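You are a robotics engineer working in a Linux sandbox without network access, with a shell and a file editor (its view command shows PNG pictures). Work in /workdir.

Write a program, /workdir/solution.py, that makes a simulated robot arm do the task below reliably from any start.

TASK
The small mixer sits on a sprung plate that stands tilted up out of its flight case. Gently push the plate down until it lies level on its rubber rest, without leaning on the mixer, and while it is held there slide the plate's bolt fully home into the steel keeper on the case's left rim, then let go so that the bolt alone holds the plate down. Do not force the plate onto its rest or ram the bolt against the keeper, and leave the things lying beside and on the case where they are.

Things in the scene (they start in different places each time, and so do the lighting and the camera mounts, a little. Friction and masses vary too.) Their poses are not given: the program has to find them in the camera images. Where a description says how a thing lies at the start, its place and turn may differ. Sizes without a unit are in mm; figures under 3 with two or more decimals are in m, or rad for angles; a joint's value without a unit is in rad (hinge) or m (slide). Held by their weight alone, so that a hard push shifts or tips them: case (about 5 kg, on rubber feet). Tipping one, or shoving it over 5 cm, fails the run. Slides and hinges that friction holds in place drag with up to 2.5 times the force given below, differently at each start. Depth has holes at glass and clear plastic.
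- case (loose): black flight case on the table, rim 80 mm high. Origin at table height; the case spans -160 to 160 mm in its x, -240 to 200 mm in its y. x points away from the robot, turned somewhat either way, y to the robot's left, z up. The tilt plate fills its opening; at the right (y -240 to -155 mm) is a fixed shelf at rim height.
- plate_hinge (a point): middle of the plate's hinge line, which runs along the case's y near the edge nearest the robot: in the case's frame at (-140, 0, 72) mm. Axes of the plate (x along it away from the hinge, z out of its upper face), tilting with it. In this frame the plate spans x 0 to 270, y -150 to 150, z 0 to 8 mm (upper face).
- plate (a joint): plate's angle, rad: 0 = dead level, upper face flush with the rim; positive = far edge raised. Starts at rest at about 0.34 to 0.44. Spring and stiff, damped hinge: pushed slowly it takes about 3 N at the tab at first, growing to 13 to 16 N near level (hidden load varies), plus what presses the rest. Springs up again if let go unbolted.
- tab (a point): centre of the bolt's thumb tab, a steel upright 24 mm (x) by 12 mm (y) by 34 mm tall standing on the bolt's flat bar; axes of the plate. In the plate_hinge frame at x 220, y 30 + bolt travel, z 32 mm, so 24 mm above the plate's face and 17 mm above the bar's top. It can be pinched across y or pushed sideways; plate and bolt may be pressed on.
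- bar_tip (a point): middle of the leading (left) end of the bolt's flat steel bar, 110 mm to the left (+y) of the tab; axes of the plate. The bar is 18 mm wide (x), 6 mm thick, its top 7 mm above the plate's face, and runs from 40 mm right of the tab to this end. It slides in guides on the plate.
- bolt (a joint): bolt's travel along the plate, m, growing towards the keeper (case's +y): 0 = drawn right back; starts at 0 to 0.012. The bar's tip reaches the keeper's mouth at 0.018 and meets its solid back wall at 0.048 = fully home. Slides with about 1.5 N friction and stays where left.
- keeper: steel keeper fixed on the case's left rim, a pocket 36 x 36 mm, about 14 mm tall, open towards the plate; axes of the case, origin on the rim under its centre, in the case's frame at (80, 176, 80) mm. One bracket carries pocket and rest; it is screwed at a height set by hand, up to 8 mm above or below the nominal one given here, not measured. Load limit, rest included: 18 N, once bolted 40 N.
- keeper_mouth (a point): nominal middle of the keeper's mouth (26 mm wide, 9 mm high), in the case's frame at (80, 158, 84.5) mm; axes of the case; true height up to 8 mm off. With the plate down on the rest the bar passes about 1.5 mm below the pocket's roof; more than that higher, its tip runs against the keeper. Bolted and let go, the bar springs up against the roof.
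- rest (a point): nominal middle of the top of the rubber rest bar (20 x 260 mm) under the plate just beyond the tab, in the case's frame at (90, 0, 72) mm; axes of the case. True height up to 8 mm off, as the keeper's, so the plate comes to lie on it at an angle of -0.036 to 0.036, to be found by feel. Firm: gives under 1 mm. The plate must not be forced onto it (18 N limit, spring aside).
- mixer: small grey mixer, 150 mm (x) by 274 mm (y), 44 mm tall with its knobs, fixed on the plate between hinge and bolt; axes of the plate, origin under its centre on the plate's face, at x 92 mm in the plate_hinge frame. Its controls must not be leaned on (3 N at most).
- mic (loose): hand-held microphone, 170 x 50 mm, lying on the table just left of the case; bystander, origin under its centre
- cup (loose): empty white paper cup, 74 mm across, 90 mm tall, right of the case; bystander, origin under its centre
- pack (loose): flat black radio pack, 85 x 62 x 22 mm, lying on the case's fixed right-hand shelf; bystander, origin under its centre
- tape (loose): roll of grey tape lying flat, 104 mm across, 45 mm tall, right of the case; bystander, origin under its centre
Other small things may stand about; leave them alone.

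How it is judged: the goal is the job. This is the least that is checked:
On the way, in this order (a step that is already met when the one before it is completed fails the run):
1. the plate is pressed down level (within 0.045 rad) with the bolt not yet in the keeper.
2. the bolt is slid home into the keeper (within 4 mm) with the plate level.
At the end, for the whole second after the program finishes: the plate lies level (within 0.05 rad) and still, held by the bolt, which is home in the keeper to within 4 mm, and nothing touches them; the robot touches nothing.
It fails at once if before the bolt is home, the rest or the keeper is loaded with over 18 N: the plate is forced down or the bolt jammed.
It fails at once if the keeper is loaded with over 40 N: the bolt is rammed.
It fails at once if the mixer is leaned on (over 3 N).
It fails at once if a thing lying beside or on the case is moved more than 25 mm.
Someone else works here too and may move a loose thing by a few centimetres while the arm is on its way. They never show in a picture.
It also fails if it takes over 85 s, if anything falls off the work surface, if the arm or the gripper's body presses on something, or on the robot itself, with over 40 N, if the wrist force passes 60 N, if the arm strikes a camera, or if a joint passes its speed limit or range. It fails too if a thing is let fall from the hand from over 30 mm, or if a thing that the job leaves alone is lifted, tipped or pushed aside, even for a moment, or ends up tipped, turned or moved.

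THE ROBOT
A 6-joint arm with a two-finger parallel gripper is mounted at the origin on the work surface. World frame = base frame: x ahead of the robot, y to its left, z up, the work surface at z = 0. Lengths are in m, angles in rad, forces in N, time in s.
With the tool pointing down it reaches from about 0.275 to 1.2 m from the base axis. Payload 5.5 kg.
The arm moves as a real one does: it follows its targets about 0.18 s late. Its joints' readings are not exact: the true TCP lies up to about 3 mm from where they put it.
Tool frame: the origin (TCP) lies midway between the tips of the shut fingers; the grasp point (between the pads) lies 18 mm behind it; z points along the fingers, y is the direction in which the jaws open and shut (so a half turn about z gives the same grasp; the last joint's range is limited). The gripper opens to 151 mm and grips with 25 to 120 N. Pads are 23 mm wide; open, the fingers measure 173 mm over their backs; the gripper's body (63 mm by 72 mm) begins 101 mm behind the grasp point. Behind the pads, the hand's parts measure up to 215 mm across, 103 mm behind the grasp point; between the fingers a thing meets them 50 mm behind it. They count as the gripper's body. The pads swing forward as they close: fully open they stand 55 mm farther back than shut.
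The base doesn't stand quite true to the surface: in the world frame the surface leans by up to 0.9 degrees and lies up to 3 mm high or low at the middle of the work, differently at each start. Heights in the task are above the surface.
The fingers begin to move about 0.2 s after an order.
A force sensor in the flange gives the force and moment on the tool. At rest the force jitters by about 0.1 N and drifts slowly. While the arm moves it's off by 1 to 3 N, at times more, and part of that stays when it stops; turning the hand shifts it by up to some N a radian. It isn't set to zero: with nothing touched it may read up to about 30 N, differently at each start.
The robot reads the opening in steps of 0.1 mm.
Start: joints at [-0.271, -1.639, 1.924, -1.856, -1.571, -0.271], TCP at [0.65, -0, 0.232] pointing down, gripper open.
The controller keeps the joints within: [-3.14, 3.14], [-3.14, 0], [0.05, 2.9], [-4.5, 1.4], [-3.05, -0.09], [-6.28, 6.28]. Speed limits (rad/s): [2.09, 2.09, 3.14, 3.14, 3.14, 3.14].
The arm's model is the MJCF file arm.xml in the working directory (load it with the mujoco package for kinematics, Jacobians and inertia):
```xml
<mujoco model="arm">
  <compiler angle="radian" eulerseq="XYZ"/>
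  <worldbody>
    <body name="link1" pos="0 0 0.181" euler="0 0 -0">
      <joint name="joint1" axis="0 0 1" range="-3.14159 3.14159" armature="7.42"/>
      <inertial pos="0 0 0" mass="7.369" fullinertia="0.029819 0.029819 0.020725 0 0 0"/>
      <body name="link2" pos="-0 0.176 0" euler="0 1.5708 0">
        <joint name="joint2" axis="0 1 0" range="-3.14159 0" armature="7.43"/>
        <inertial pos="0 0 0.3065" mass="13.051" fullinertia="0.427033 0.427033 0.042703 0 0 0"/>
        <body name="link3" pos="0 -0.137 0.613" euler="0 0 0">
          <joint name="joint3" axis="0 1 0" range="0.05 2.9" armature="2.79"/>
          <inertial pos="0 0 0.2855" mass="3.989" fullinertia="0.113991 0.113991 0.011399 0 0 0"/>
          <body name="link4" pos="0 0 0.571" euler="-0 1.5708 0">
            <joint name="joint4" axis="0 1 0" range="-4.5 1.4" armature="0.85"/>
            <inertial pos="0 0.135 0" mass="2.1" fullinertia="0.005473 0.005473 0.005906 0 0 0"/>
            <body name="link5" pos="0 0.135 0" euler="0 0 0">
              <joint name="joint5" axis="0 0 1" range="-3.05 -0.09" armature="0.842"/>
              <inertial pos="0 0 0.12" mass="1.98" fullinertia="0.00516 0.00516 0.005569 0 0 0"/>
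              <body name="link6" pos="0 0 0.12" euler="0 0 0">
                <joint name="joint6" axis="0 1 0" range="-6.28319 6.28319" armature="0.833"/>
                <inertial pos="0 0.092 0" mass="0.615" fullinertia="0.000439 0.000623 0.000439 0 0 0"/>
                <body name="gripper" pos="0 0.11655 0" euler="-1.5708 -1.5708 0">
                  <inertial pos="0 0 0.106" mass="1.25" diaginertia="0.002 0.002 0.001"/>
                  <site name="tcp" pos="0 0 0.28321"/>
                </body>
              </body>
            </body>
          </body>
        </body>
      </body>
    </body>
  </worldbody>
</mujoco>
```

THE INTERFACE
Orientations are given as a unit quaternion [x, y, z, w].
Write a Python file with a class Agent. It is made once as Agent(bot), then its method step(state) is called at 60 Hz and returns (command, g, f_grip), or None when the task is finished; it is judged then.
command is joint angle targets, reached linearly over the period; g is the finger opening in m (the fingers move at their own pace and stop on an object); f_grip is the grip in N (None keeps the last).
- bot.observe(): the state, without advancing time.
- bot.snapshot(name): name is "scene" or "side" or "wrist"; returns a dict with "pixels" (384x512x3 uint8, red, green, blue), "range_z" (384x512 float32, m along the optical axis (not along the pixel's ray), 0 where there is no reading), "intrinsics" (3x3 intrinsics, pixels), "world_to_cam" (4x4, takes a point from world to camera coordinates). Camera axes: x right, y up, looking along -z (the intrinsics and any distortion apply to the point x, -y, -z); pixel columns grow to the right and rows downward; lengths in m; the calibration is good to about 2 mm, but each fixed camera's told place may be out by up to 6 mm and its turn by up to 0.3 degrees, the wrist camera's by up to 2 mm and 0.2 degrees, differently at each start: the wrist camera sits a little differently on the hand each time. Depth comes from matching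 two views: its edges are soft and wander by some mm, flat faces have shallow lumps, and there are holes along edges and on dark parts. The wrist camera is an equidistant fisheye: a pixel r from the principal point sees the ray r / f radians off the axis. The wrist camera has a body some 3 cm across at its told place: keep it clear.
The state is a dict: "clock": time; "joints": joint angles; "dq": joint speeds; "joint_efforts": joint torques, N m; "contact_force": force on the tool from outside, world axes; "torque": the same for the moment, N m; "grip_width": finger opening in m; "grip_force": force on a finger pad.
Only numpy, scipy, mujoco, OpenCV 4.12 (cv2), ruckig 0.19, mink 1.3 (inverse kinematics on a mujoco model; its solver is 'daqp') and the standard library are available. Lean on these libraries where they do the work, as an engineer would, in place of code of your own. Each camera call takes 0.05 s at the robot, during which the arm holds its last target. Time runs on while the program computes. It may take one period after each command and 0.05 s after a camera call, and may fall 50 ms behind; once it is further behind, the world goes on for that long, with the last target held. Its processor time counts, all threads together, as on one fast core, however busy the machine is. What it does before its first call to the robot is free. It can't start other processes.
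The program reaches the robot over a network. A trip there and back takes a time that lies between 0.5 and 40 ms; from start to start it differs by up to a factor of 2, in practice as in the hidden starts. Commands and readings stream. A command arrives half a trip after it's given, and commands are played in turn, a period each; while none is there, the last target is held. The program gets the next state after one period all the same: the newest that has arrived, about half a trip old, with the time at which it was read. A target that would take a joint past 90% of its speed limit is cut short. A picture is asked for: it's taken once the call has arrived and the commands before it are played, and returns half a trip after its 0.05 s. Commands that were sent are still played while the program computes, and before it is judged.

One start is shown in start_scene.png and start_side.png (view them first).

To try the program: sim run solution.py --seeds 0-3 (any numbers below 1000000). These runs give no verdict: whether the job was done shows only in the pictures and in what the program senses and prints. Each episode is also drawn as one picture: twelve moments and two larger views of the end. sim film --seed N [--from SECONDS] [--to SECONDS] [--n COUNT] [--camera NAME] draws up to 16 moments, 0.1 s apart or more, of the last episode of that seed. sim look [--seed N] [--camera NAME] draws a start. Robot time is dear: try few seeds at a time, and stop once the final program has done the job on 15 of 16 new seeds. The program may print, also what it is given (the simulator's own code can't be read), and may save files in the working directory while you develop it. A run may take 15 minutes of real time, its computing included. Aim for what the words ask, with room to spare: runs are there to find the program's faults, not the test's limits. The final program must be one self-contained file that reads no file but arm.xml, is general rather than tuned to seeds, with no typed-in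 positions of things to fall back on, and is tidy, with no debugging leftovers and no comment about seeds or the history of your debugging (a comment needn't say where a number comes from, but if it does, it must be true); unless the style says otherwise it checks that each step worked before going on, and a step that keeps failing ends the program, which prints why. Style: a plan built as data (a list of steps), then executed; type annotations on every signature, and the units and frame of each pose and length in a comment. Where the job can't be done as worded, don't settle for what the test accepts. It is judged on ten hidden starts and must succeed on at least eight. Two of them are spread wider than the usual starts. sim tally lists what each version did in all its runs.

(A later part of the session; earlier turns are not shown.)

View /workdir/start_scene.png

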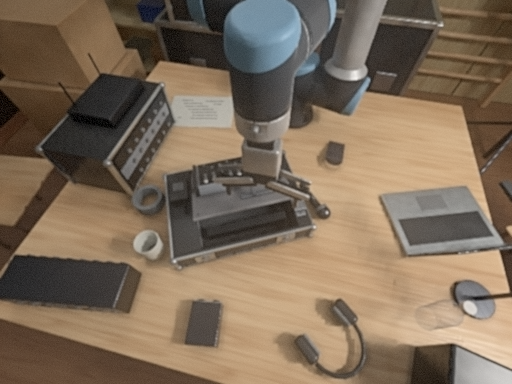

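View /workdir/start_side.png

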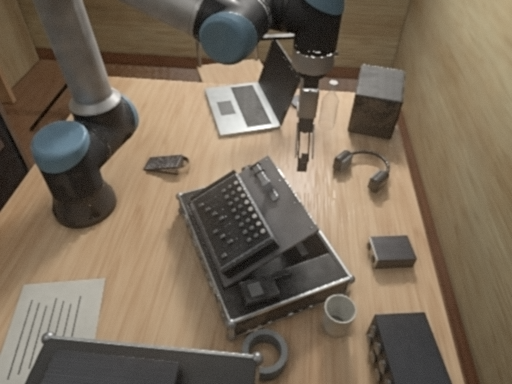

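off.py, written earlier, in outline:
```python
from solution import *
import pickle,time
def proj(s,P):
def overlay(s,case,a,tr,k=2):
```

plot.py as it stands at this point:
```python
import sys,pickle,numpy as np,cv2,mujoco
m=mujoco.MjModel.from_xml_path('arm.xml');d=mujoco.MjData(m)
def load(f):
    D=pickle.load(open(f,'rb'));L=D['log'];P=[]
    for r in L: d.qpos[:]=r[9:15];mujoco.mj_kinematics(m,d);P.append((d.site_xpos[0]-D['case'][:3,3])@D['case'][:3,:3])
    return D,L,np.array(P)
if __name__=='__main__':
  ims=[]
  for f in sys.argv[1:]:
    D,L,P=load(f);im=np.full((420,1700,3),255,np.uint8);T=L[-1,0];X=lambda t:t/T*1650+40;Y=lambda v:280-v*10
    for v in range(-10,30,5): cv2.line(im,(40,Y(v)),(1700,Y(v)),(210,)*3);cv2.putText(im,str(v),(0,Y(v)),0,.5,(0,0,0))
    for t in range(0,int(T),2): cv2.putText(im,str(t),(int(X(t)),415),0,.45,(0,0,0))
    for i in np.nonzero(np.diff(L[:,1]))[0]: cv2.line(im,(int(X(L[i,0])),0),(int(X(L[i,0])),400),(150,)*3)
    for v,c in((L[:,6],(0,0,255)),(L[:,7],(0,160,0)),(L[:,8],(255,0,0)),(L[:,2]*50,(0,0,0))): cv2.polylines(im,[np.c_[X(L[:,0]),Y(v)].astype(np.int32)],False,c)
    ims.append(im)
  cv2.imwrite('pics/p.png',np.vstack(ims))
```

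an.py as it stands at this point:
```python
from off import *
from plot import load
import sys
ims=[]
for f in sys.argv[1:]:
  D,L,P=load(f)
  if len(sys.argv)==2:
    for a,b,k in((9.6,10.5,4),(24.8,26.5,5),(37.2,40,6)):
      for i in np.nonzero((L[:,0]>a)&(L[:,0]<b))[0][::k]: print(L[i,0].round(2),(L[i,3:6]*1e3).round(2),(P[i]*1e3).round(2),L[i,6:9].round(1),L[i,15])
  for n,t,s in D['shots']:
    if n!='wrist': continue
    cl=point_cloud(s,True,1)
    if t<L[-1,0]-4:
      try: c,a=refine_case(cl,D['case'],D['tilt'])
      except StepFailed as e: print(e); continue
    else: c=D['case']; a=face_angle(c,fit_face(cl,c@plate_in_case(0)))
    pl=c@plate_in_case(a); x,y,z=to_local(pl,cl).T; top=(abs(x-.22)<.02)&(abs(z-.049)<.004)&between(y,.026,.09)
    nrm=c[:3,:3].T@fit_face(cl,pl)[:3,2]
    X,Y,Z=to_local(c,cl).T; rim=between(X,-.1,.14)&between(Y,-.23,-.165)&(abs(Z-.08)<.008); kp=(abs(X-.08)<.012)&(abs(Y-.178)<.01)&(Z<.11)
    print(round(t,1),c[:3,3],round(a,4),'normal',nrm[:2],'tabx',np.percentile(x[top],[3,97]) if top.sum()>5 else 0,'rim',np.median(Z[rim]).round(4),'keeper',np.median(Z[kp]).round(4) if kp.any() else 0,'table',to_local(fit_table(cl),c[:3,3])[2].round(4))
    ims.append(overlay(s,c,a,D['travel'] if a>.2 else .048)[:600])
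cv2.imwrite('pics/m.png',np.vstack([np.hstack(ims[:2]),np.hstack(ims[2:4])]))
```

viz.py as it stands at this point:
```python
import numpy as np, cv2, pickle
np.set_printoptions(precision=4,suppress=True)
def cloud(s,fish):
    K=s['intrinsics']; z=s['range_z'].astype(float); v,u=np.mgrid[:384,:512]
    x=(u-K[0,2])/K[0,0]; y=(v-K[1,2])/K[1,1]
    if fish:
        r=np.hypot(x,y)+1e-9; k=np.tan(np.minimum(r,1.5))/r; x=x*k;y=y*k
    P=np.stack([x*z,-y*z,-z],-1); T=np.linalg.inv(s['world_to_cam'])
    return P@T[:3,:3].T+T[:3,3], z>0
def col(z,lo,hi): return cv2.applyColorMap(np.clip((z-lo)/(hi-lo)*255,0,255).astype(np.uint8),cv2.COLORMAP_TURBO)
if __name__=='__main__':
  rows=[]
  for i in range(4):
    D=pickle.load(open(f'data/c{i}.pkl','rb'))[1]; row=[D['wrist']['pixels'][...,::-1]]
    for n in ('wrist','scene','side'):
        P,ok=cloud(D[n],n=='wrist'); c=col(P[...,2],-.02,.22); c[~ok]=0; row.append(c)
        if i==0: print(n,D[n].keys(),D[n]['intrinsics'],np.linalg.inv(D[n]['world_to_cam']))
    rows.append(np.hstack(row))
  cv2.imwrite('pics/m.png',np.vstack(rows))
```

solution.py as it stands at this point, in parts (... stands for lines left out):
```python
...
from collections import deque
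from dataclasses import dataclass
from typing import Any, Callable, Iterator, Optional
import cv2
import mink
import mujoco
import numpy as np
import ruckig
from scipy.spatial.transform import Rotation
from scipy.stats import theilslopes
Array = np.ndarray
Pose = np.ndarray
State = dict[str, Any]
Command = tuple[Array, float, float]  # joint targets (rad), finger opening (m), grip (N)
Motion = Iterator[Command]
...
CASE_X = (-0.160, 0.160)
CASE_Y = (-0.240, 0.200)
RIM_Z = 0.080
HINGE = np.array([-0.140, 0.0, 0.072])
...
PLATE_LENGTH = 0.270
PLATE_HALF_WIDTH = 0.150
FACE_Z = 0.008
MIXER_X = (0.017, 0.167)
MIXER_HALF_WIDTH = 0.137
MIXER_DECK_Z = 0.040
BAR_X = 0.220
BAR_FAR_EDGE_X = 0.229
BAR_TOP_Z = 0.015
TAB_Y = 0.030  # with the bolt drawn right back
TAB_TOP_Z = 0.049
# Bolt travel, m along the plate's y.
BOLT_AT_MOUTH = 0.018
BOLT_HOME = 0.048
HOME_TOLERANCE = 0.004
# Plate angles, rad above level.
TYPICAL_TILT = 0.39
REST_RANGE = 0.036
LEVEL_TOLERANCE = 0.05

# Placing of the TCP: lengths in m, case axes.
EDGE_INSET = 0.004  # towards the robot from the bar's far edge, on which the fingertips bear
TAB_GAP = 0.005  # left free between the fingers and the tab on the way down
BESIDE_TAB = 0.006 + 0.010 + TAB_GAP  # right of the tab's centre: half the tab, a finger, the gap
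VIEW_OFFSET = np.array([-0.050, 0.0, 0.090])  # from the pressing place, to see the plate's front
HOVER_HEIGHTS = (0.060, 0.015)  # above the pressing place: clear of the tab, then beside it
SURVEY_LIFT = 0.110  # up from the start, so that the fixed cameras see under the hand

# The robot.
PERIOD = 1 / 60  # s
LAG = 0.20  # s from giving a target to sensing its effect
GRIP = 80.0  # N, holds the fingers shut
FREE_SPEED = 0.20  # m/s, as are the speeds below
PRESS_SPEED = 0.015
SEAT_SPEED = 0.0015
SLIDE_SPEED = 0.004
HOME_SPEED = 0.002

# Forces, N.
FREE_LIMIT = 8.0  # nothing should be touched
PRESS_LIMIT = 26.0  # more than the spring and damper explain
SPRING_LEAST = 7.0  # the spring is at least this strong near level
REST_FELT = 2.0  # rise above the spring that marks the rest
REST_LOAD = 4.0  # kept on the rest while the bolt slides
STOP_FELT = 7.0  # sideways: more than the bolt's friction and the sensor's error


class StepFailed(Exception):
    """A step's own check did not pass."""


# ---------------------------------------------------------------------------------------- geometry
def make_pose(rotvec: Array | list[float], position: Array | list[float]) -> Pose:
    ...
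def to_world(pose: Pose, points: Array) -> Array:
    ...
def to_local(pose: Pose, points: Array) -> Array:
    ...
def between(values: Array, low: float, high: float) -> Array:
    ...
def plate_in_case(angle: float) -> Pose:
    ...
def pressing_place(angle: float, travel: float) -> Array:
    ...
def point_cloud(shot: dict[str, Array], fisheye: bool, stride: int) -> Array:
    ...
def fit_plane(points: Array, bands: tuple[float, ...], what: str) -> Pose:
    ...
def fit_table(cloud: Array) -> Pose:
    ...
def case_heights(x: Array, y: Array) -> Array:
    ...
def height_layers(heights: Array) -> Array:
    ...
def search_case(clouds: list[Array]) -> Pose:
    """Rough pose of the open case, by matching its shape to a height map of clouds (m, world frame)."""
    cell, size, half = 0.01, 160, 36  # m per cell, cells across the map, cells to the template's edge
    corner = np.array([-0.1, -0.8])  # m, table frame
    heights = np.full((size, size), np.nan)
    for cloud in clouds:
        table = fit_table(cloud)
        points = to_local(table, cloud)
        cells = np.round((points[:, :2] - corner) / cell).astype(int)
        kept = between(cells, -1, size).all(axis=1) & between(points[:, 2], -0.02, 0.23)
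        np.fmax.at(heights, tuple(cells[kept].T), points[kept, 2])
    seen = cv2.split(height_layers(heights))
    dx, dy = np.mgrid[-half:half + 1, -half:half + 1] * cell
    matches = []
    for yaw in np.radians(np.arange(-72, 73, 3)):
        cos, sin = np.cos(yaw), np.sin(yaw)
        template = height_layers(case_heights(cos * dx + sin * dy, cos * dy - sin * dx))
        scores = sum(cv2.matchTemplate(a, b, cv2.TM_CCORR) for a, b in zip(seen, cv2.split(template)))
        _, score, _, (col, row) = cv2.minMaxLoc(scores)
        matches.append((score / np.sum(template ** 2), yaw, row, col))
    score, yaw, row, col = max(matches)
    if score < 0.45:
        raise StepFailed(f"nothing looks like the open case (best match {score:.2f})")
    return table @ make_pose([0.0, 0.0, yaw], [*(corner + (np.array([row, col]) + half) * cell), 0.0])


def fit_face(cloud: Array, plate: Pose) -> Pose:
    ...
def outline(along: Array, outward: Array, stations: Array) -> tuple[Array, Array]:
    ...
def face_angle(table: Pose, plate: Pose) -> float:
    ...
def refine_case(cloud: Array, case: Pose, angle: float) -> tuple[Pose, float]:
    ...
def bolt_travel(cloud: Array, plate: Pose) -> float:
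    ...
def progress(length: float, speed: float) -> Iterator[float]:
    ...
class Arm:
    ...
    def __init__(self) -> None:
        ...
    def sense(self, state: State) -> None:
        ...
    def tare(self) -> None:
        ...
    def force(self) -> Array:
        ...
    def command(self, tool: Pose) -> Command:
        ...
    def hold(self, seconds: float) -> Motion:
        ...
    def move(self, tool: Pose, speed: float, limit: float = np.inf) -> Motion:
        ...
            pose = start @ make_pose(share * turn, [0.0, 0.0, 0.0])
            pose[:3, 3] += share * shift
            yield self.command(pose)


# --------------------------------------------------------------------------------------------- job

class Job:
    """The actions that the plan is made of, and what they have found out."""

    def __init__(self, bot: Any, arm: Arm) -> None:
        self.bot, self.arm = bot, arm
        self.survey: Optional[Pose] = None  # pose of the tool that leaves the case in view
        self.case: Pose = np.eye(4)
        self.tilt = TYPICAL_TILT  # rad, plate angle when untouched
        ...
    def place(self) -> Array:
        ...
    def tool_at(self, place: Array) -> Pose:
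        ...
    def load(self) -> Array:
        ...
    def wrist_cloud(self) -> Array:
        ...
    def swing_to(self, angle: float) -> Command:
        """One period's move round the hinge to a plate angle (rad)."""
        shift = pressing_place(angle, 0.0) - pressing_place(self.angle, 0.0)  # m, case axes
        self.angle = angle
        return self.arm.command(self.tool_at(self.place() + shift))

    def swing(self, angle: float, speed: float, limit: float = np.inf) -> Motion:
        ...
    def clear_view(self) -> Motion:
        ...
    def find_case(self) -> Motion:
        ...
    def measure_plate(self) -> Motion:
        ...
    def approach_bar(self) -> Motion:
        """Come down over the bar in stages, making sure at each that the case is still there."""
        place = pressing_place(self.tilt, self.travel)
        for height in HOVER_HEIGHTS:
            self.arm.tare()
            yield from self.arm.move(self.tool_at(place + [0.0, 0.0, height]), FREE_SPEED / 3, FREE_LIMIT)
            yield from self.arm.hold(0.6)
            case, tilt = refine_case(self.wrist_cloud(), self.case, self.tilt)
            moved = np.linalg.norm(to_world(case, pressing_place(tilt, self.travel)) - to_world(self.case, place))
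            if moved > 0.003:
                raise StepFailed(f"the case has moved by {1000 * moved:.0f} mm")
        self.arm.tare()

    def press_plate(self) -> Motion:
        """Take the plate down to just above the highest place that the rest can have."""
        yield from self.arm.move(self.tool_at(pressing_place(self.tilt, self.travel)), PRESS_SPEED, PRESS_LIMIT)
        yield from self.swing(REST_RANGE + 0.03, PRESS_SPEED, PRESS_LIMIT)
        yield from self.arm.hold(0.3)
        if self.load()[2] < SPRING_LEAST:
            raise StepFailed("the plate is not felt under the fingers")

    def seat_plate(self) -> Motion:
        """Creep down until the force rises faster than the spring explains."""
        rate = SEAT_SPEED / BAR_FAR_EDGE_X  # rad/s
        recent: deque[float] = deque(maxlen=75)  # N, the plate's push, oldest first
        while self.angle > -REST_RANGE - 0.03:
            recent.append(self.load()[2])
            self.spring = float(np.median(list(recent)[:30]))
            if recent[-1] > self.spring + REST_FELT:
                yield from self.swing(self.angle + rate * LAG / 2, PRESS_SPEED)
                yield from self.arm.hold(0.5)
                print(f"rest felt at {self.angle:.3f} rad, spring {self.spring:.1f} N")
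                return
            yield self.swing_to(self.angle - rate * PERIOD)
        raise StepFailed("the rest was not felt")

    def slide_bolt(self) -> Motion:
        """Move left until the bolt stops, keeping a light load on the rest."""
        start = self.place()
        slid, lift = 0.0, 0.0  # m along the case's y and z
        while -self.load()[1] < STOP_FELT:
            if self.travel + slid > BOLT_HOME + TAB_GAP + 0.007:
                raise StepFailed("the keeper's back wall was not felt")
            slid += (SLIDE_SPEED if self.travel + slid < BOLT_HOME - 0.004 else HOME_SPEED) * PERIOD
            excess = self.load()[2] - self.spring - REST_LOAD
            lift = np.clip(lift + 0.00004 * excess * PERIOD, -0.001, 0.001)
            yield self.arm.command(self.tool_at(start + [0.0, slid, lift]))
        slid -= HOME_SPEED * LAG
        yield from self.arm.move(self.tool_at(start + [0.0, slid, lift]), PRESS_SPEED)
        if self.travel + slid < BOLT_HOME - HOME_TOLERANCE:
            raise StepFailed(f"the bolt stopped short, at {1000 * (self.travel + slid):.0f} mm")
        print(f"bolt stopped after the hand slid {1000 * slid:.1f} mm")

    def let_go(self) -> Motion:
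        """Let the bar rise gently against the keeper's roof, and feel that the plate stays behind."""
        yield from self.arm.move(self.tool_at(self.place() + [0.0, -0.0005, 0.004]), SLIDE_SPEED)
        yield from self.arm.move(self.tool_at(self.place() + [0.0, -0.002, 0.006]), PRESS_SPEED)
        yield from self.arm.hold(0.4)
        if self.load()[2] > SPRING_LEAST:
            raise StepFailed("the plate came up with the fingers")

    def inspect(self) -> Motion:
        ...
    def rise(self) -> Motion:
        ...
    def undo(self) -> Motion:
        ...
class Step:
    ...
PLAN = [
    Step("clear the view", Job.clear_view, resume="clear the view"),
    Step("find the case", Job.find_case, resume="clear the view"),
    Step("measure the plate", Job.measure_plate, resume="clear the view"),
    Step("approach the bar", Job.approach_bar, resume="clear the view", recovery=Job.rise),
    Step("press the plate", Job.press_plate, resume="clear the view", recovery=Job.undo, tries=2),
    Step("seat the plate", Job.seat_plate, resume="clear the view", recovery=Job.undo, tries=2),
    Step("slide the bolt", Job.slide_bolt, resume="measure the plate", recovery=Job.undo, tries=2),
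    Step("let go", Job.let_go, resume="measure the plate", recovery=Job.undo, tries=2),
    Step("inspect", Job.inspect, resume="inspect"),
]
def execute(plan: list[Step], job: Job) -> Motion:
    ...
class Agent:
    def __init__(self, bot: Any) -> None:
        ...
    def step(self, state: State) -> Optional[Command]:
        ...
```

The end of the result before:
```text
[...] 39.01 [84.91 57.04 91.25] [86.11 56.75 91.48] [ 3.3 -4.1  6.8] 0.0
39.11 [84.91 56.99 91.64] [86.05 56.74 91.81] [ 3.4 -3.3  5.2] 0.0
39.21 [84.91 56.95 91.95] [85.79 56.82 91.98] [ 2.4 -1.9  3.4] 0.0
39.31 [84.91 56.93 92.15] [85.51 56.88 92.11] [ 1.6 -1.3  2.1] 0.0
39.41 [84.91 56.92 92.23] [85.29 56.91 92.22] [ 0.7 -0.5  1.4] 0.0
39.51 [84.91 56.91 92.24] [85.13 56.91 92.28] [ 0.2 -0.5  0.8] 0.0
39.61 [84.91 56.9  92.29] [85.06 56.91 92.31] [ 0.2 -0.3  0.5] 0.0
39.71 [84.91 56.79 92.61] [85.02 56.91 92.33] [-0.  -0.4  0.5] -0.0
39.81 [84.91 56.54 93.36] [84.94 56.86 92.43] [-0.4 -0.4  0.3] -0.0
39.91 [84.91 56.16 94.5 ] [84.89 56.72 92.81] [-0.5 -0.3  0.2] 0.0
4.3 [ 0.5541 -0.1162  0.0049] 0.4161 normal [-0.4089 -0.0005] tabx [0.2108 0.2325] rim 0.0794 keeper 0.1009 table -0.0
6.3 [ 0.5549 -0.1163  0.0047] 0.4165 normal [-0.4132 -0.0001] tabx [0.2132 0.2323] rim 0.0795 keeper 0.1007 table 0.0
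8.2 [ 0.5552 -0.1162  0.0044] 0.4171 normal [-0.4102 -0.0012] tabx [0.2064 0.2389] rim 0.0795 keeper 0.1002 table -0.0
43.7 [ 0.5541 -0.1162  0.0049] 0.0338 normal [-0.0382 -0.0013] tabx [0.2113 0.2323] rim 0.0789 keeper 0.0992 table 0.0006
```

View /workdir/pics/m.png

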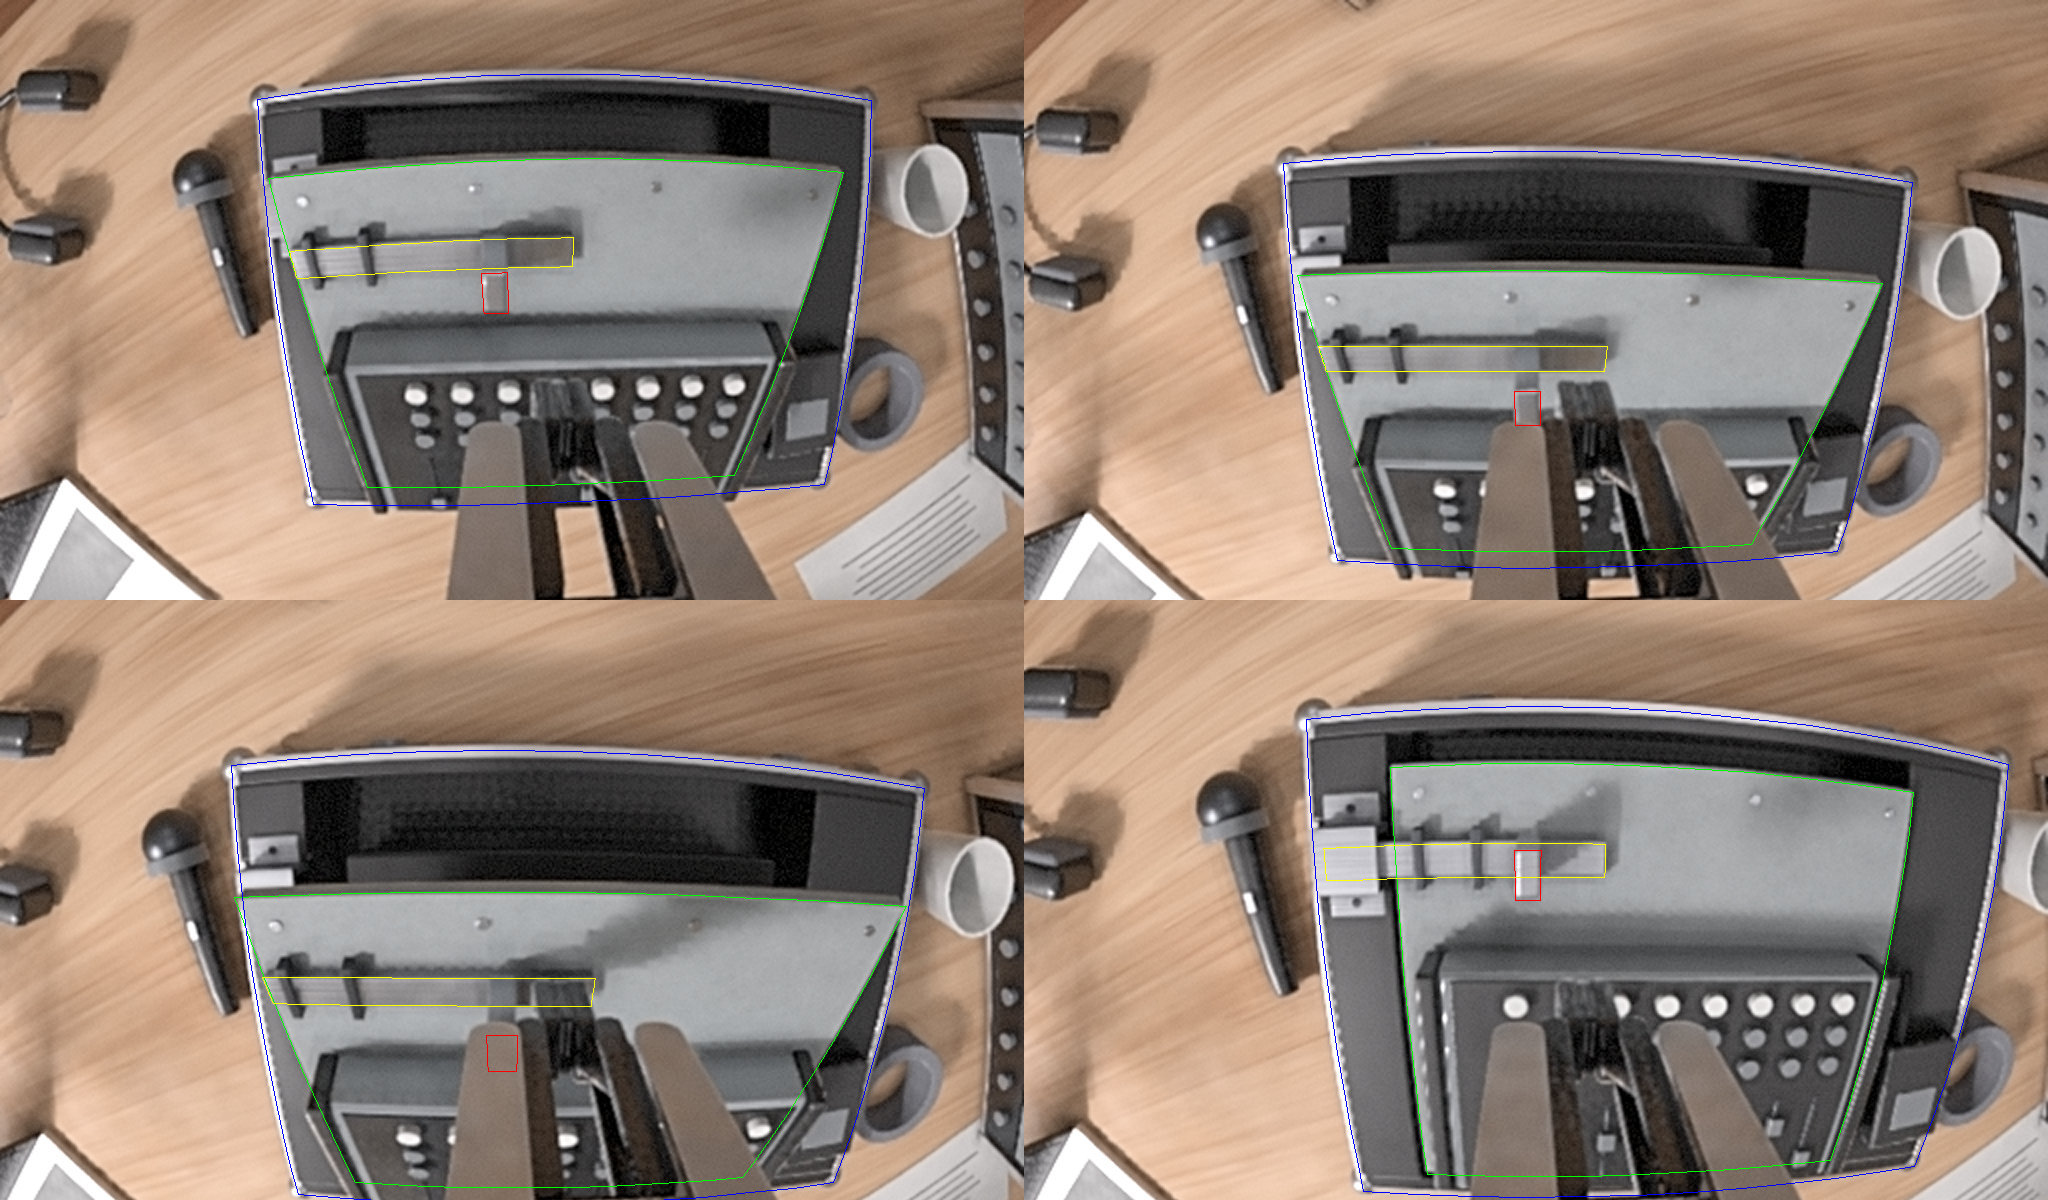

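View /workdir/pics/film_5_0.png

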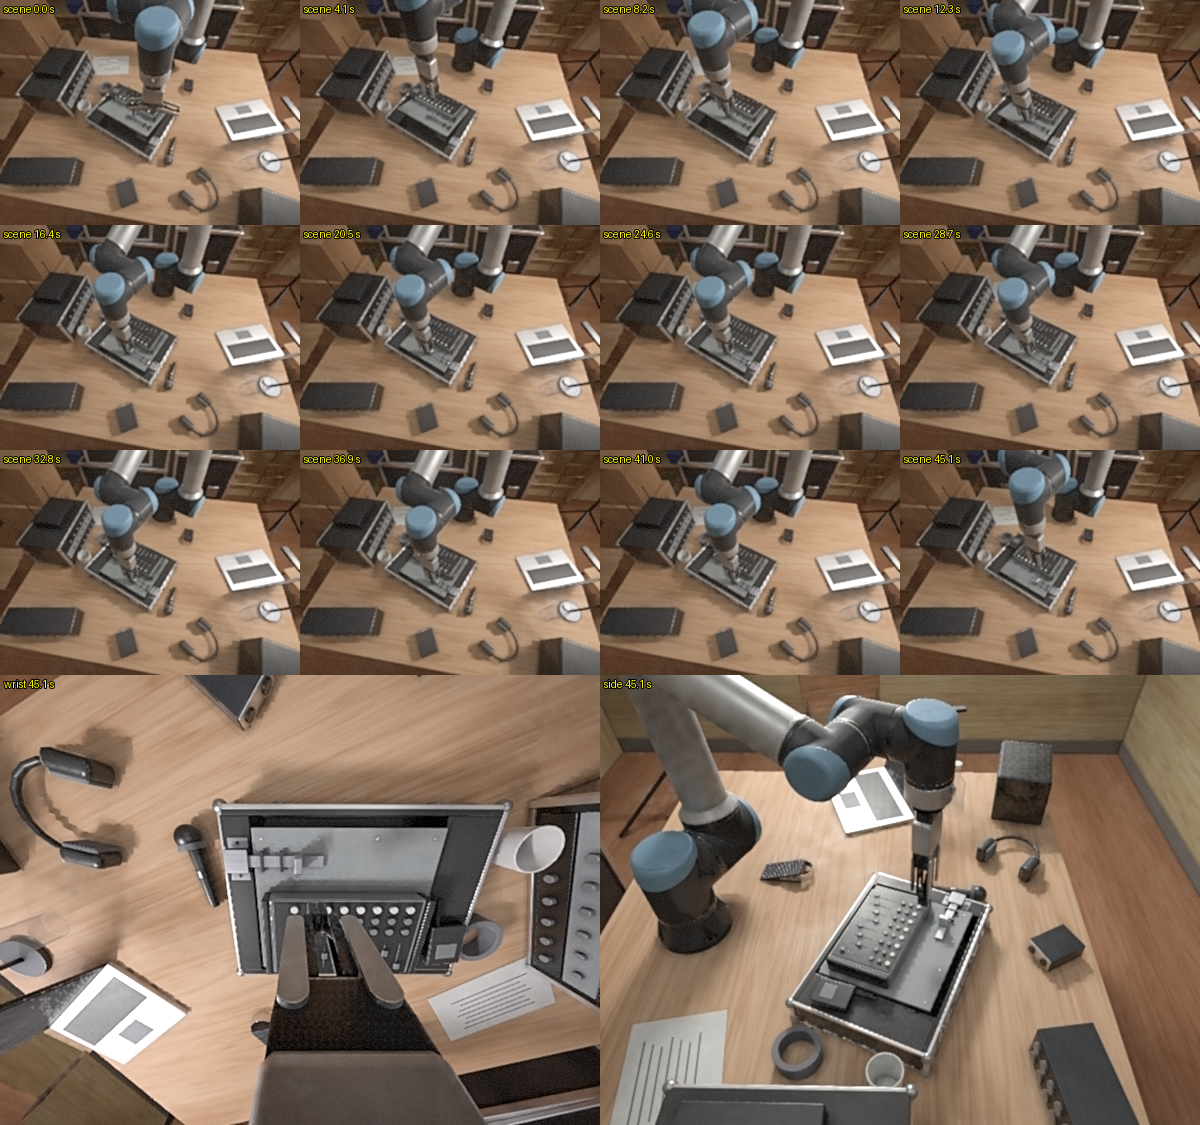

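```bash
cd /workdir; python - <<'E'
s=open('solution.py').read()
def rep(a,b):
    global s
    assert s.count(a)==1,a
    s=s.replace(a,b)
rep("EDGE_INSET = 0.004","EDGE_INSET = 0.003")
rep("""REST_RANGE = 0.036
""","""REST_SEARCH = (0.062, -0.085)  # where the rest can lie, widened for camera error and the arm's give
""")
rep("SEAT_SPEED = 0.0015","SEAT_SPEED = 0.0018")
rep("""REST_FELT = 2.0 ""","""REST_FELT = 2.5 """)
rep("""STOP_FELT = 7.0  # sideways: more than the bolt's friction and the sensor's error
""","""STOP_FELT = 4.0  # rise above the bolt's drag that marks a stop
SLIDE_LIMIT = 11.0  # sideways; marks a stop whatever the drag
""")
a=s.index("    def seat_plate"); b=s.index("    def let_go")
s=s[:a]+'''    def seat_plate(self) -> Motion:
        """Creep down until the force rises faster than the spring explains, and stays up."""
        rate = SEAT_SPEED / BAR_FAR_EDGE_X  # rad/s
        spring = Baseline(1.25)
        while self.angle > REST_SEARCH[1]:
            self.spring = spring.update(self.load()[2])
            if self.load()[2] > self.spring + REST_FELT:
                yield from self.swing(self.angle + rate * LAG / 2, PRESS_SPEED)
                yield from self.arm.hold(0.5)
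                if self.load()[2] > self.spring + REST_FELT:
                    print(f"rest felt, with the spring at {self.spring:.1f} N")
                    return
            yield self.swing_to(self.angle - rate * PERIOD)
        raise StepFailed("the rest was not felt")

    def slide_bolt(self) -> Motion:
        """Move left until the bolt stops, keeping a light load on the rest."""
        start = self.place()
        slid, lift = 0.0, 0.0  # m along the case's y and z
        drag = Baseline(2.0)
        while (push := -self.load()[1]) < SLIDE_LIMIT:
            if slid > TAKE_UP and push > drag.update(push) + STOP_FELT:
                break
            if self.travel + slid > BOLT_HOME + TAB_GAP + 0.007:
                raise StepFailed("the keeper's back wall was not felt")
            slid += (SLIDE_SPEED if self.travel + slid < BOLT_HOME - HOME_TOLERANCE else HOME_SPEED) * PERIOD
            excess = self.load()[2] - self.spring - REST_LOAD
            lift = np.clip(lift + YIELD_RATE * excess * PERIOD, -0.001, 0.001)
            yield self.arm.command(self.tool_at(start + [0.0, slid, lift]))
        slid -= HOME_SPEED * LAG
        yield from self.arm.move(self.tool_at(start + [0.0, slid, lift]), FREE_SPEED)
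        if self.travel + slid < BOLT_HOME - HOME_TOLERANCE:
            raise StepFailed(f"the bolt stopped short, at {1000 * (self.travel + slid):.0f} mm")
        print(f"back wall felt after sliding {1000 * slid:.1f} mm")

'''+s[b:]
rep("self.swing(REST_RANGE + 0.03,","self.swing(REST_SEARCH[0],")
rep("""HOME_SPEED = 0.002
""","""HOME_SPEED = 0.002
YIELD_RATE = 0.00004  # m/s upwards for each N too much on the rest
TAKE_UP = 0.002  # m that the target moves before the bolt follows
""")
rep('''class Job:
''','''class Baseline:
    """The level that a slowly changing force had a moment ago, against which a sharp rise shows."""

    def __init__(self, seconds: float) -> None:
        self.history: deque[float] = deque(maxlen=round(seconds / PERIOD))  # N, oldest first

    def update(self, force: float) -> float:
        """Take in one period's force (N) and return the earlier level (N)."""
        self.history.append(force)
        return float(np.median(list(self.history)[:30]))


class Job:
''')
open('solution.py','w').write(s)
E
cat > pert.py <<'E'
from off import *
import solution,re,inspect
D=pickle.load(open('data/r_1754.pkl','rb')); rng=np.random.default_rng(0)
W=[s for n,t,s in D['shots'] if n=='wrist']; cl=point_cloud(W[0],True,1); ref=to_world(D['case'],pressing_place(D['tilt'],D['travel'])); out=[]
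for i in range(80):
    c0=D['case']@make_pose([0,0,rng.uniform(-.12,.12)],[*rng.uniform(-.05,.05,2),0])
    try: c,a=refine_case(cl,c0,.39); tr=bolt_travel(cl,c@plate_in_case(a)); out.append(round(1e3*np.linalg.norm(to_world(c,pressing_place(a,tr))-ref),1))
    except StepFailed as e: out.append(-1)
print(np.sort(out))
exec(inspect.getsource(search_case).replace("    if score <","    print(round(score,2),[round(m[0],2) for m in matches if abs(m[1]-yaw)>.4][:1])\n    if score <"))
for i in range(4):
    d=pickle.load(open(f'data/c{i}.pkl','rb'))[0]; search_case([point_cloud(d[n],False,1) for n in('scene','side')])
E
python pert.py; cat solution.py tail.txt > dev.py; mkdir -p old; cp data/r_1754.pkl old/; sim run dev.py --seeds 1-4 | tee o.txt; python plot.py $(grep -o 'data/r_.*pkl' o.txt); python an.py $(grep -o 'data/r_.*pkl' o.txt)
```

View /workdir/pics/p.png

```text
[-1.  -1.  -1.  -1.  -1.  -1.  -1.  -1.   0.   0.   0.   0.   0.   0.
  0.   0.   0.   0.   0.   0.   0.   0.   0.   0.   0.   0.   0.   0.
  0.   0.   0.   0.   0.   0.   0.   0.   0.   0.   0.   0.   0.   0.
  0.   0.   0.   0.   0.   0.   0.   0.   0.   0.   0.   0.   0.   0.
  0.   0.   0.   0.   0.   0.   0.   0.   0.   0.   0.   0.   0.   0.
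  0.   0.   0.   0.   0.   0.   0.1  0.2  0.2  0.2]
0.57 [np.float32(0.42)]
0.62 [np.float32(0.47)]
0.61 [np.float32(0.45)]
0.66 [np.float32(0.48)]
seed 1: ran (44.36 s, 0.2 s of it while the program computed)
  peaks (forces smoothed over 0.04 s; joint_speed as a share of its limit): {'wrist_N': 21.97, 'joint_speed': 0.19}
  printed:
    [0.0] clear_view
    [2.0] find_case
    [2.5] measure_plate
    plate at 0.372 rad, bolt at 9.5 mm
    [4.2] approach_bar
    [8.1] press_plate
    [15.2] seat_plate
    rest felt, with the spring at 14.5 N
    [25.5] slide_bolt
    back wall felt after sliding 40.2 mm
    [37.3] let_go
    [40.1] inspect
    plate seen at 0.005 rad, bolt at 47.6 mm
    done: the bolt holds the plate down
    data/r_99752.pkl
seed 2: ran (43.17 s, 0.2 s of it while the program computed)
  peaks (forces smoothed over 0.04 s; joint_speed as a share of its limit): {'wrist_N': 21.69, 'joint_speed': 0.12}
  printed:
    [0.0] clear_view
    [2.0] find_case
    [2.5] measure_plate
    plate at 0.402 rad, bolt at 2.0 mm
    [4.2] approach_bar
    [8.1] press_plate
    [15.6] seat_plate
    rest felt, with the spring at 13.9 N
    [22.5] slide_bolt
    back wall felt after sliding 47.6 mm
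    [36.1] let_go
    [39.0] inspect
    plate seen at 0.028 rad, bolt at 48.5 mm
    done: the bolt holds the plate down
    data/r_97029.pkl
seed 3: ran (45.39 s, 0.21 s of it while the program computed)
  peaks (forces smoothed over 0.04 s; joint_speed as a share of its limit): {'wrist_N': 22.3, 'joint_speed': 0.13}
  printed:
    [0.0] clear_view
    [2.0] find_case
    [2.5] measure_plate
    plate at 0.350 rad, bolt at 5.5 mm
    [4.3] approach_bar
    [8.2] press_plate
    [14.9] seat_plate
    rest felt, with the spring at 15.0 N
    [25.6] slide_bolt
    back wall felt after sliding 43.9 mm
    [38.3] let_go
    [41.1] inspect
    plate seen at 0.005 rad, bolt at 48.1 mm
    done: the bolt holds the plate down
    data/r_98872.pkl
seed 4: ran (44.14 s, 0.2 s of it while the program computed)
  peaks (forces smoothed over 0.04 s; joint_speed as a share of its limit): {'wrist_N': 23.62, 'joint_speed': 0.11}
  printed:
    [0.0] clear_view
    [2.0] find_case
    [2.5] measure_plate
    plate at 0.401 rad, bolt at 8.9 mm
    [4.1] approach_bar
    [8.1] press_plate
    [15.6] seat_plate
    rest felt, with the spring at 16.2 N
    [25.5] slide_bolt
    back wall felt after sliding 40.0 mm
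    [37.0] let_go
    [39.9] inspect
    plate seen at 0.001 rad, bolt at 48.1 mm
    done: the bolt holds the plate down
    data/r_99284.pkl
seed 1 drawn, picture: /workdir/pics/film_9_1.png
seed 2 drawn, picture: /workdir/pics/film_9_2.png
seed 3 drawn, picture: /workdir/pics/film_9_3.png
seed 4 drawn, picture: /workdir/pics/film_9_4.png
4 run
4.2 [ 0.529  -0.0113  0.0002] 0.3722 normal [-0.3618  0.0002] tabx [0.2107 0.2322] rim 0.0803 keeper 0.0929 table 0.0
6.3 [ 0.5297 -0.0111  0.0002] 0.3725 normal [-0.3672 -0.0004] tabx [0.215  0.2321] rim 0.0802 keeper 0.0933 table -0.0
8.1 [ 0.5298 -0.0105  0.0002] 0.373 normal [-0.3636 -0.0008] tabx 0 rim 0.0801 keeper 0.1039 table -0.0
43.0 [ 0.529  -0.0113  0.0002] 0.0053 normal [-0.0037  0.0001] tabx [0.211  0.2318] rim 0.0804 keeper 0.0928 table -0.0001
4.2 [ 0.5648 -0.0724 -0.0025] 0.4018 normal [-0.3915 -0.0013] tabx [0.2118 0.2325] rim 0.0801 keeper 0.0979 table 0.0
6.3 [ 0.5657 -0.0717 -0.0026] 0.4033 normal [-0.3919 -0.0003] tabx [0.2138 0.2325] rim 0.0802 keeper 0.1049 table 0.0
8.1 [ 0.5659 -0.0712 -0.0025] 0.4032 normal [-0.3907 -0.0007] tabx [0.2378 0.2397] rim 0.0802 keeper 0 table 0.0
41.8 [ 0.5648 -0.0724 -0.0025] 0.0283 normal [-0.0261 -0.0006] tabx [0.2106 0.2323] rim 0.0806 keeper 0.0979 table -0.0003
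4.3 [ 0.5164 -0.0047 -0.0019] 0.3501 normal [-0.341  -0.0013] tabx [0.2099 0.2324] rim 0.08 keeper 0.0932 table 0.0
6.4 [ 0.5173 -0.0049 -0.002 ] 0.3507 normal [-0.346  -0.0002] tabx [0.2158 0.2323] rim 0.0801 keeper 0.0932 table 0.0
8.2 [ 0.5175 -0.0045 -0.0021] 0.3511 normal [-0.3423 -0.0001] tabx 0 rim 0.08 keeper 0.0994 table -0.0
44.0 [ 0.5164 -0.0047 -0.0019] 0.0053 normal [-0.0049 -0.0002] tabx [0.2107 0.2319] rim 0.0801 keeper 0.0927 table 0.0
4.1 [ 0.5911 -0.0637  0.001 ] 0.4005 normal [-0.3921 -0.    ] tabx [0.2106 0.2317] rim 0.08 keeper 0.0923 table 0.0
6.2 [ 0.5918 -0.0634  0.0009] 0.4013 normal [-0.3957 -0.0009] tabx [0.2196 0.2325] rim 0.0801 keeper 0.0979 table -0.0
8.1 [ 0.592  -0.0635  0.0008] 0.4016 normal [-0.3912 -0.0007] tabx 0 rim 0.08 keeper 0.0932 table 0.0
42.8 [ 0.5911 -0.0637  0.001 ] 0.0007 normal [-0.0016 -0.0009] tabx [0.2099 0.2314] rim 0.0799 keeper 0.0918 table 0.0001
```

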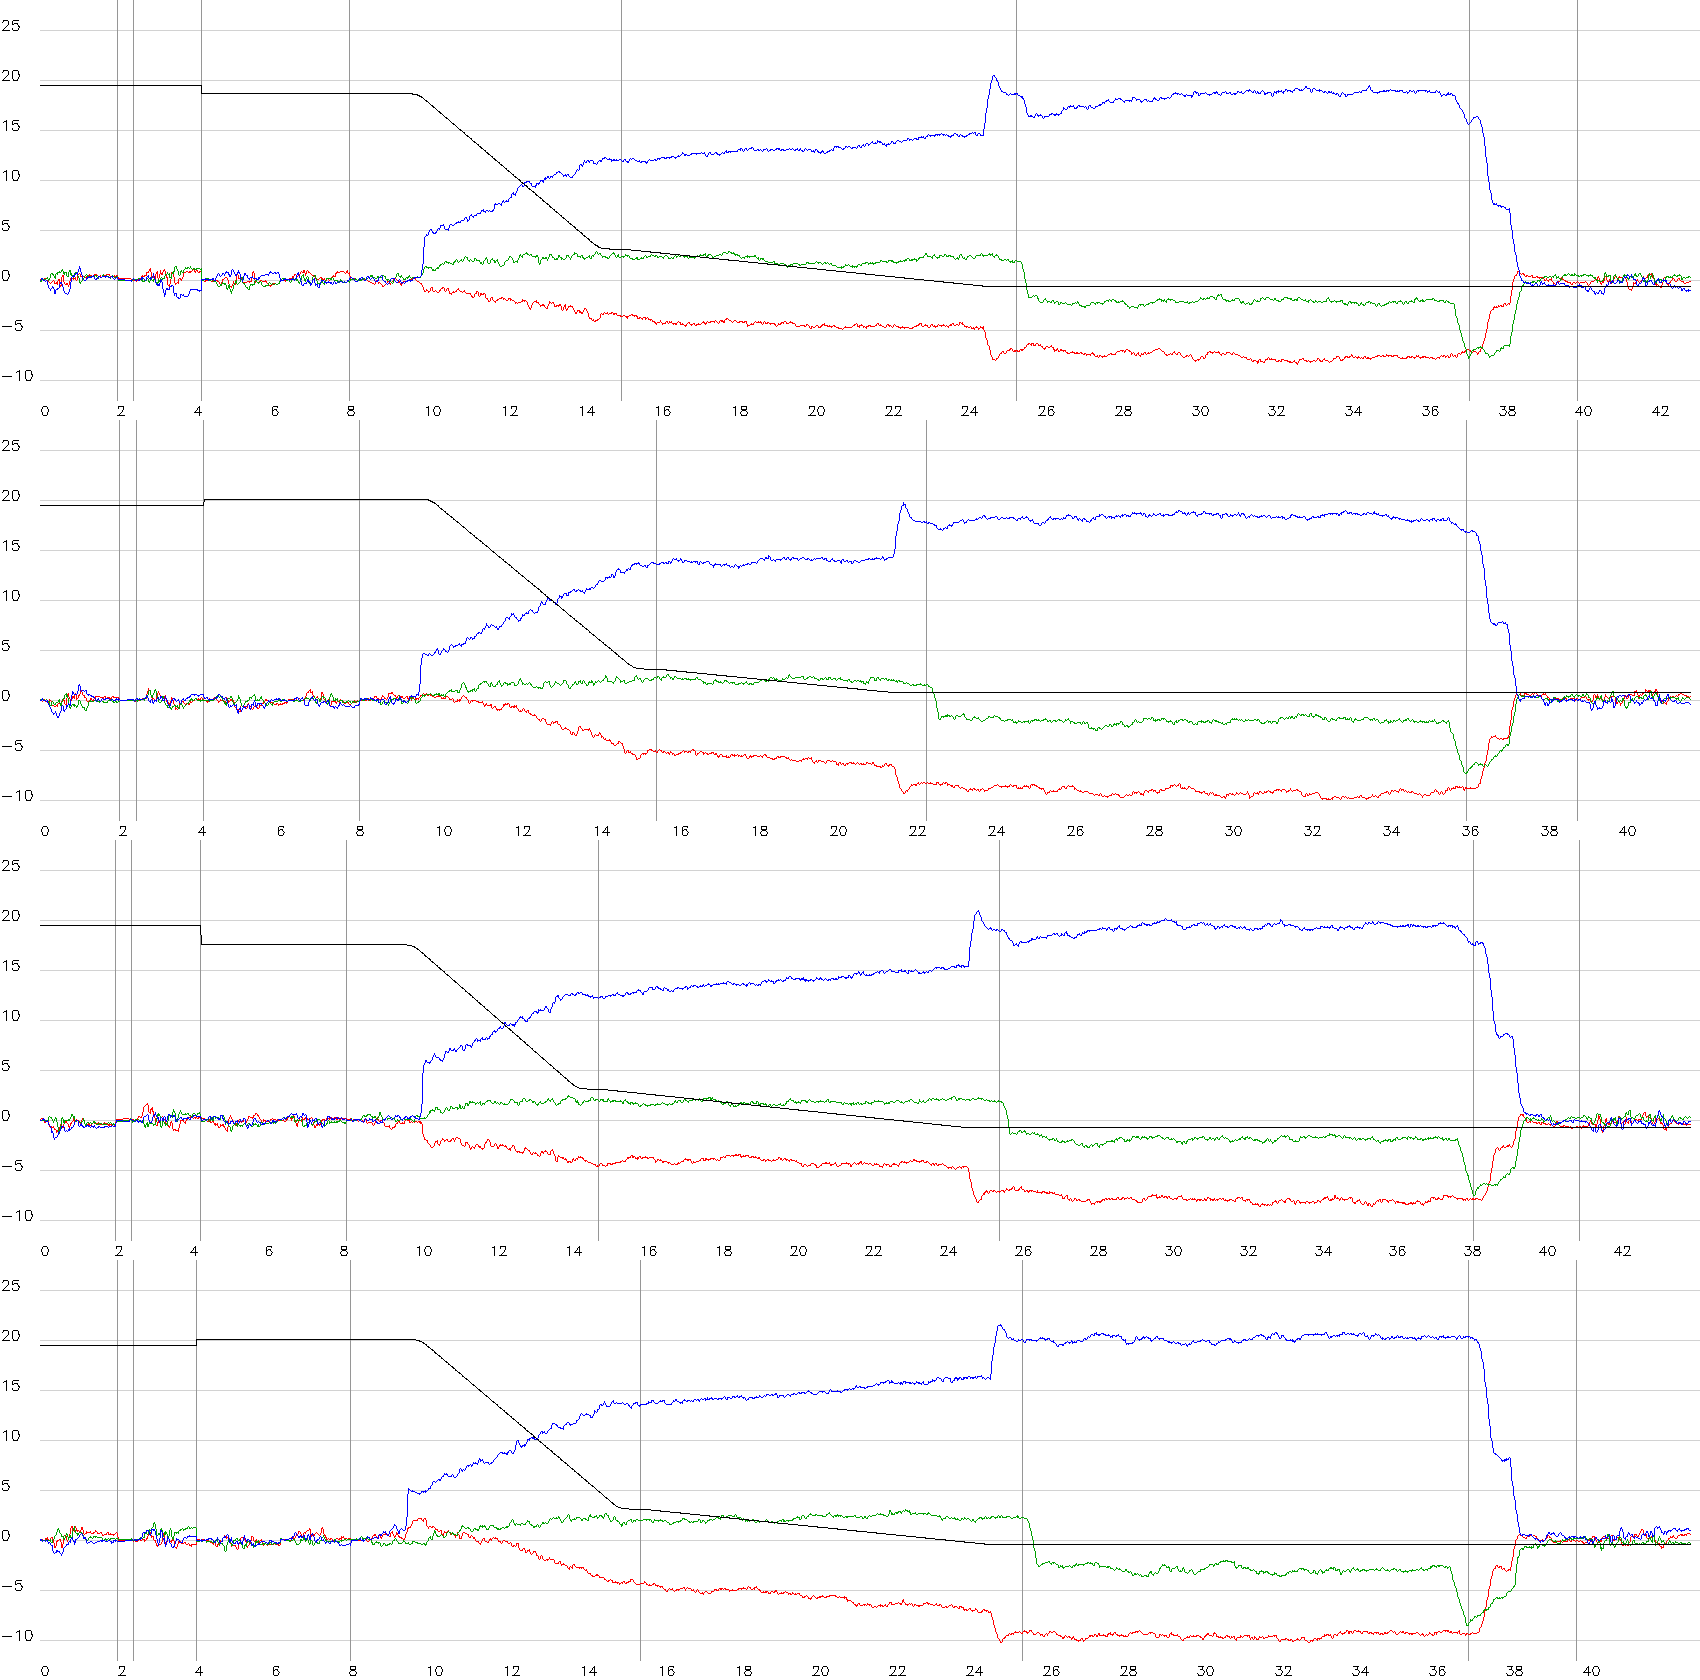

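```bash
cd /workdir; python - <<'E'
s=open('solution.py').read()
def rep(a,b):
    global s
    assert s.count(a)==1,a
    s=s.replace(a,b)
rep('''to a plate angle (rad)."""
        shift = pressing_place(angle, 0.0) - pressing_place(self.angle, 0.0)  # m, case axes
''','''to a plate angle (rad), giving way to drag along the plate."""
        shift = pressing_place(angle, 0.0) - pressing_place(self.angle, 0.0)  # m, case axes
        shift[0] += RELIEF_RATE * self.load()[0] * PERIOD
''')
rep("TAKE_UP = 0.002","RELIEF_RATE = 0.00006  # m/s along the plate for each N of drag along it\nTAKE_UP = 0.002")
rep("score < 0.45","score < 0.4")
rep("moved > 0.003","moved > 0.004")
open('solution.py','w').write(s)
E
cat > sc.py <<'E'
from off import *
import inspect,glob
exec(inspect.getsource(search_case).replace("    if score <","    print(round(score,2),'other yaw',max(round(m[0],2) for m in matches if abs(m[1]-yaw)>.3),'yaw',round(yaw,2),end=' ')\n    if score <"))
for f in glob.glob('data/r_*.pkl'):
    D=pickle.load(open(f,'rb')); cl=[point_cloud(s,False,1) for n,t,s in D['shots'][:2]]; search_case(cl);print()
for yaw,sh in((.7,[.1,.15,0]),(-.7,[-.08,-.15,0])):
    T=D['case']@make_pose([0,0,yaw],sh)@np.linalg.inv(D['case']); c=search_case([to_world(T,x) for x in cl]); print(c[:3,3]-(T@D['case'])[:3,3])
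E
python sc.py
cat > inj.txt <<'E'

_m,_s,_n=Job.measure_plate,Job.seat_plate,[0,0]
def measure_plate(j):
    yield from _m(j); _n[0]+=1
    if _n[0]==1: j.case=j.case@make_pose([0,0,.03],[.02,-.025,0])
def seat_plate(j):
    yield from _s(j); _n[1]+=1
    if _n[1]==1: yield from j.swing(j.angle+.02,PRESS_SPEED)
PLAN=[Step(p.name,{_m:measure_plate,_s:seat_plate}.get(p.action,p.action),p.resume,p.recovery,p.tries) for p in PLAN]
E
cat solution.py inj.txt tail.txt > dev.py; sim run dev.py --seeds 5 | tee o.txt; python plot.py $(grep -o 'data/r_.*pkl' o.txt)
```

View /workdir/pics/p.png

```text
0.64 other yaw 0.56 yaw 0.37 
0.65 other yaw 0.56 yaw -0.26 
0.65 other yaw 0.55 yaw -0.05 
0.58 other yaw 0.54 yaw -0.42 
0.68 other yaw 0.56 yaw 0.16 
0.68 other yaw 0.57 yaw 0.89 [-0.0041  0.012  -0.0069]
0.68 other yaw 0.56 yaw -0.52 [ 0.0114  0.0046 -0.0067]
seed 5: ran (82.93 s, 0.38 s of it while the program computed)
  peaks (forces smoothed over 0.04 s; joint_speed as a share of its limit): {'wrist_N': 21.66, 'joint_speed': 0.12}
  printed:
    [0.0] clear_view
    [2.0] find_case
    [2.5] measure_plate
    plate at 0.350 rad, bolt at 5.0 mm
    [4.0] approach_bar
    'approach the bar' failed: the case has moved by 30 mm
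    [7.5] clear_view
    [9.4] find_case
    [9.8] measure_plate
    plate at 0.349 rad, bolt at 4.6 mm
    [11.4] approach_bar
    [15.5] press_plate
    [22.2] seat_plate
    rest felt, with the spring at 15.4 N
    [32.2] slide_bolt
    'slide the bolt' failed: the bolt stopped short, at 20 mm
    [41.5] measure_plate
    plate at 0.350 rad, bolt at 4.7 mm
    [42.8] approach_bar
    [46.7] press_plate
    [53.4] seat_plate
    rest felt, with the spring at 15.5 N
    [62.6] slide_bolt
    back wall felt after sliding 45.6 mm
    [75.9] let_go
    [78.7] inspect
    plate seen at 0.006 rad, bolt at 48.6 mm
    done: the bolt holds the plate down
    data/r_98848.pkl
seed 5 drawn, picture: /workdir/pics/film_10_5.png
1 run
```

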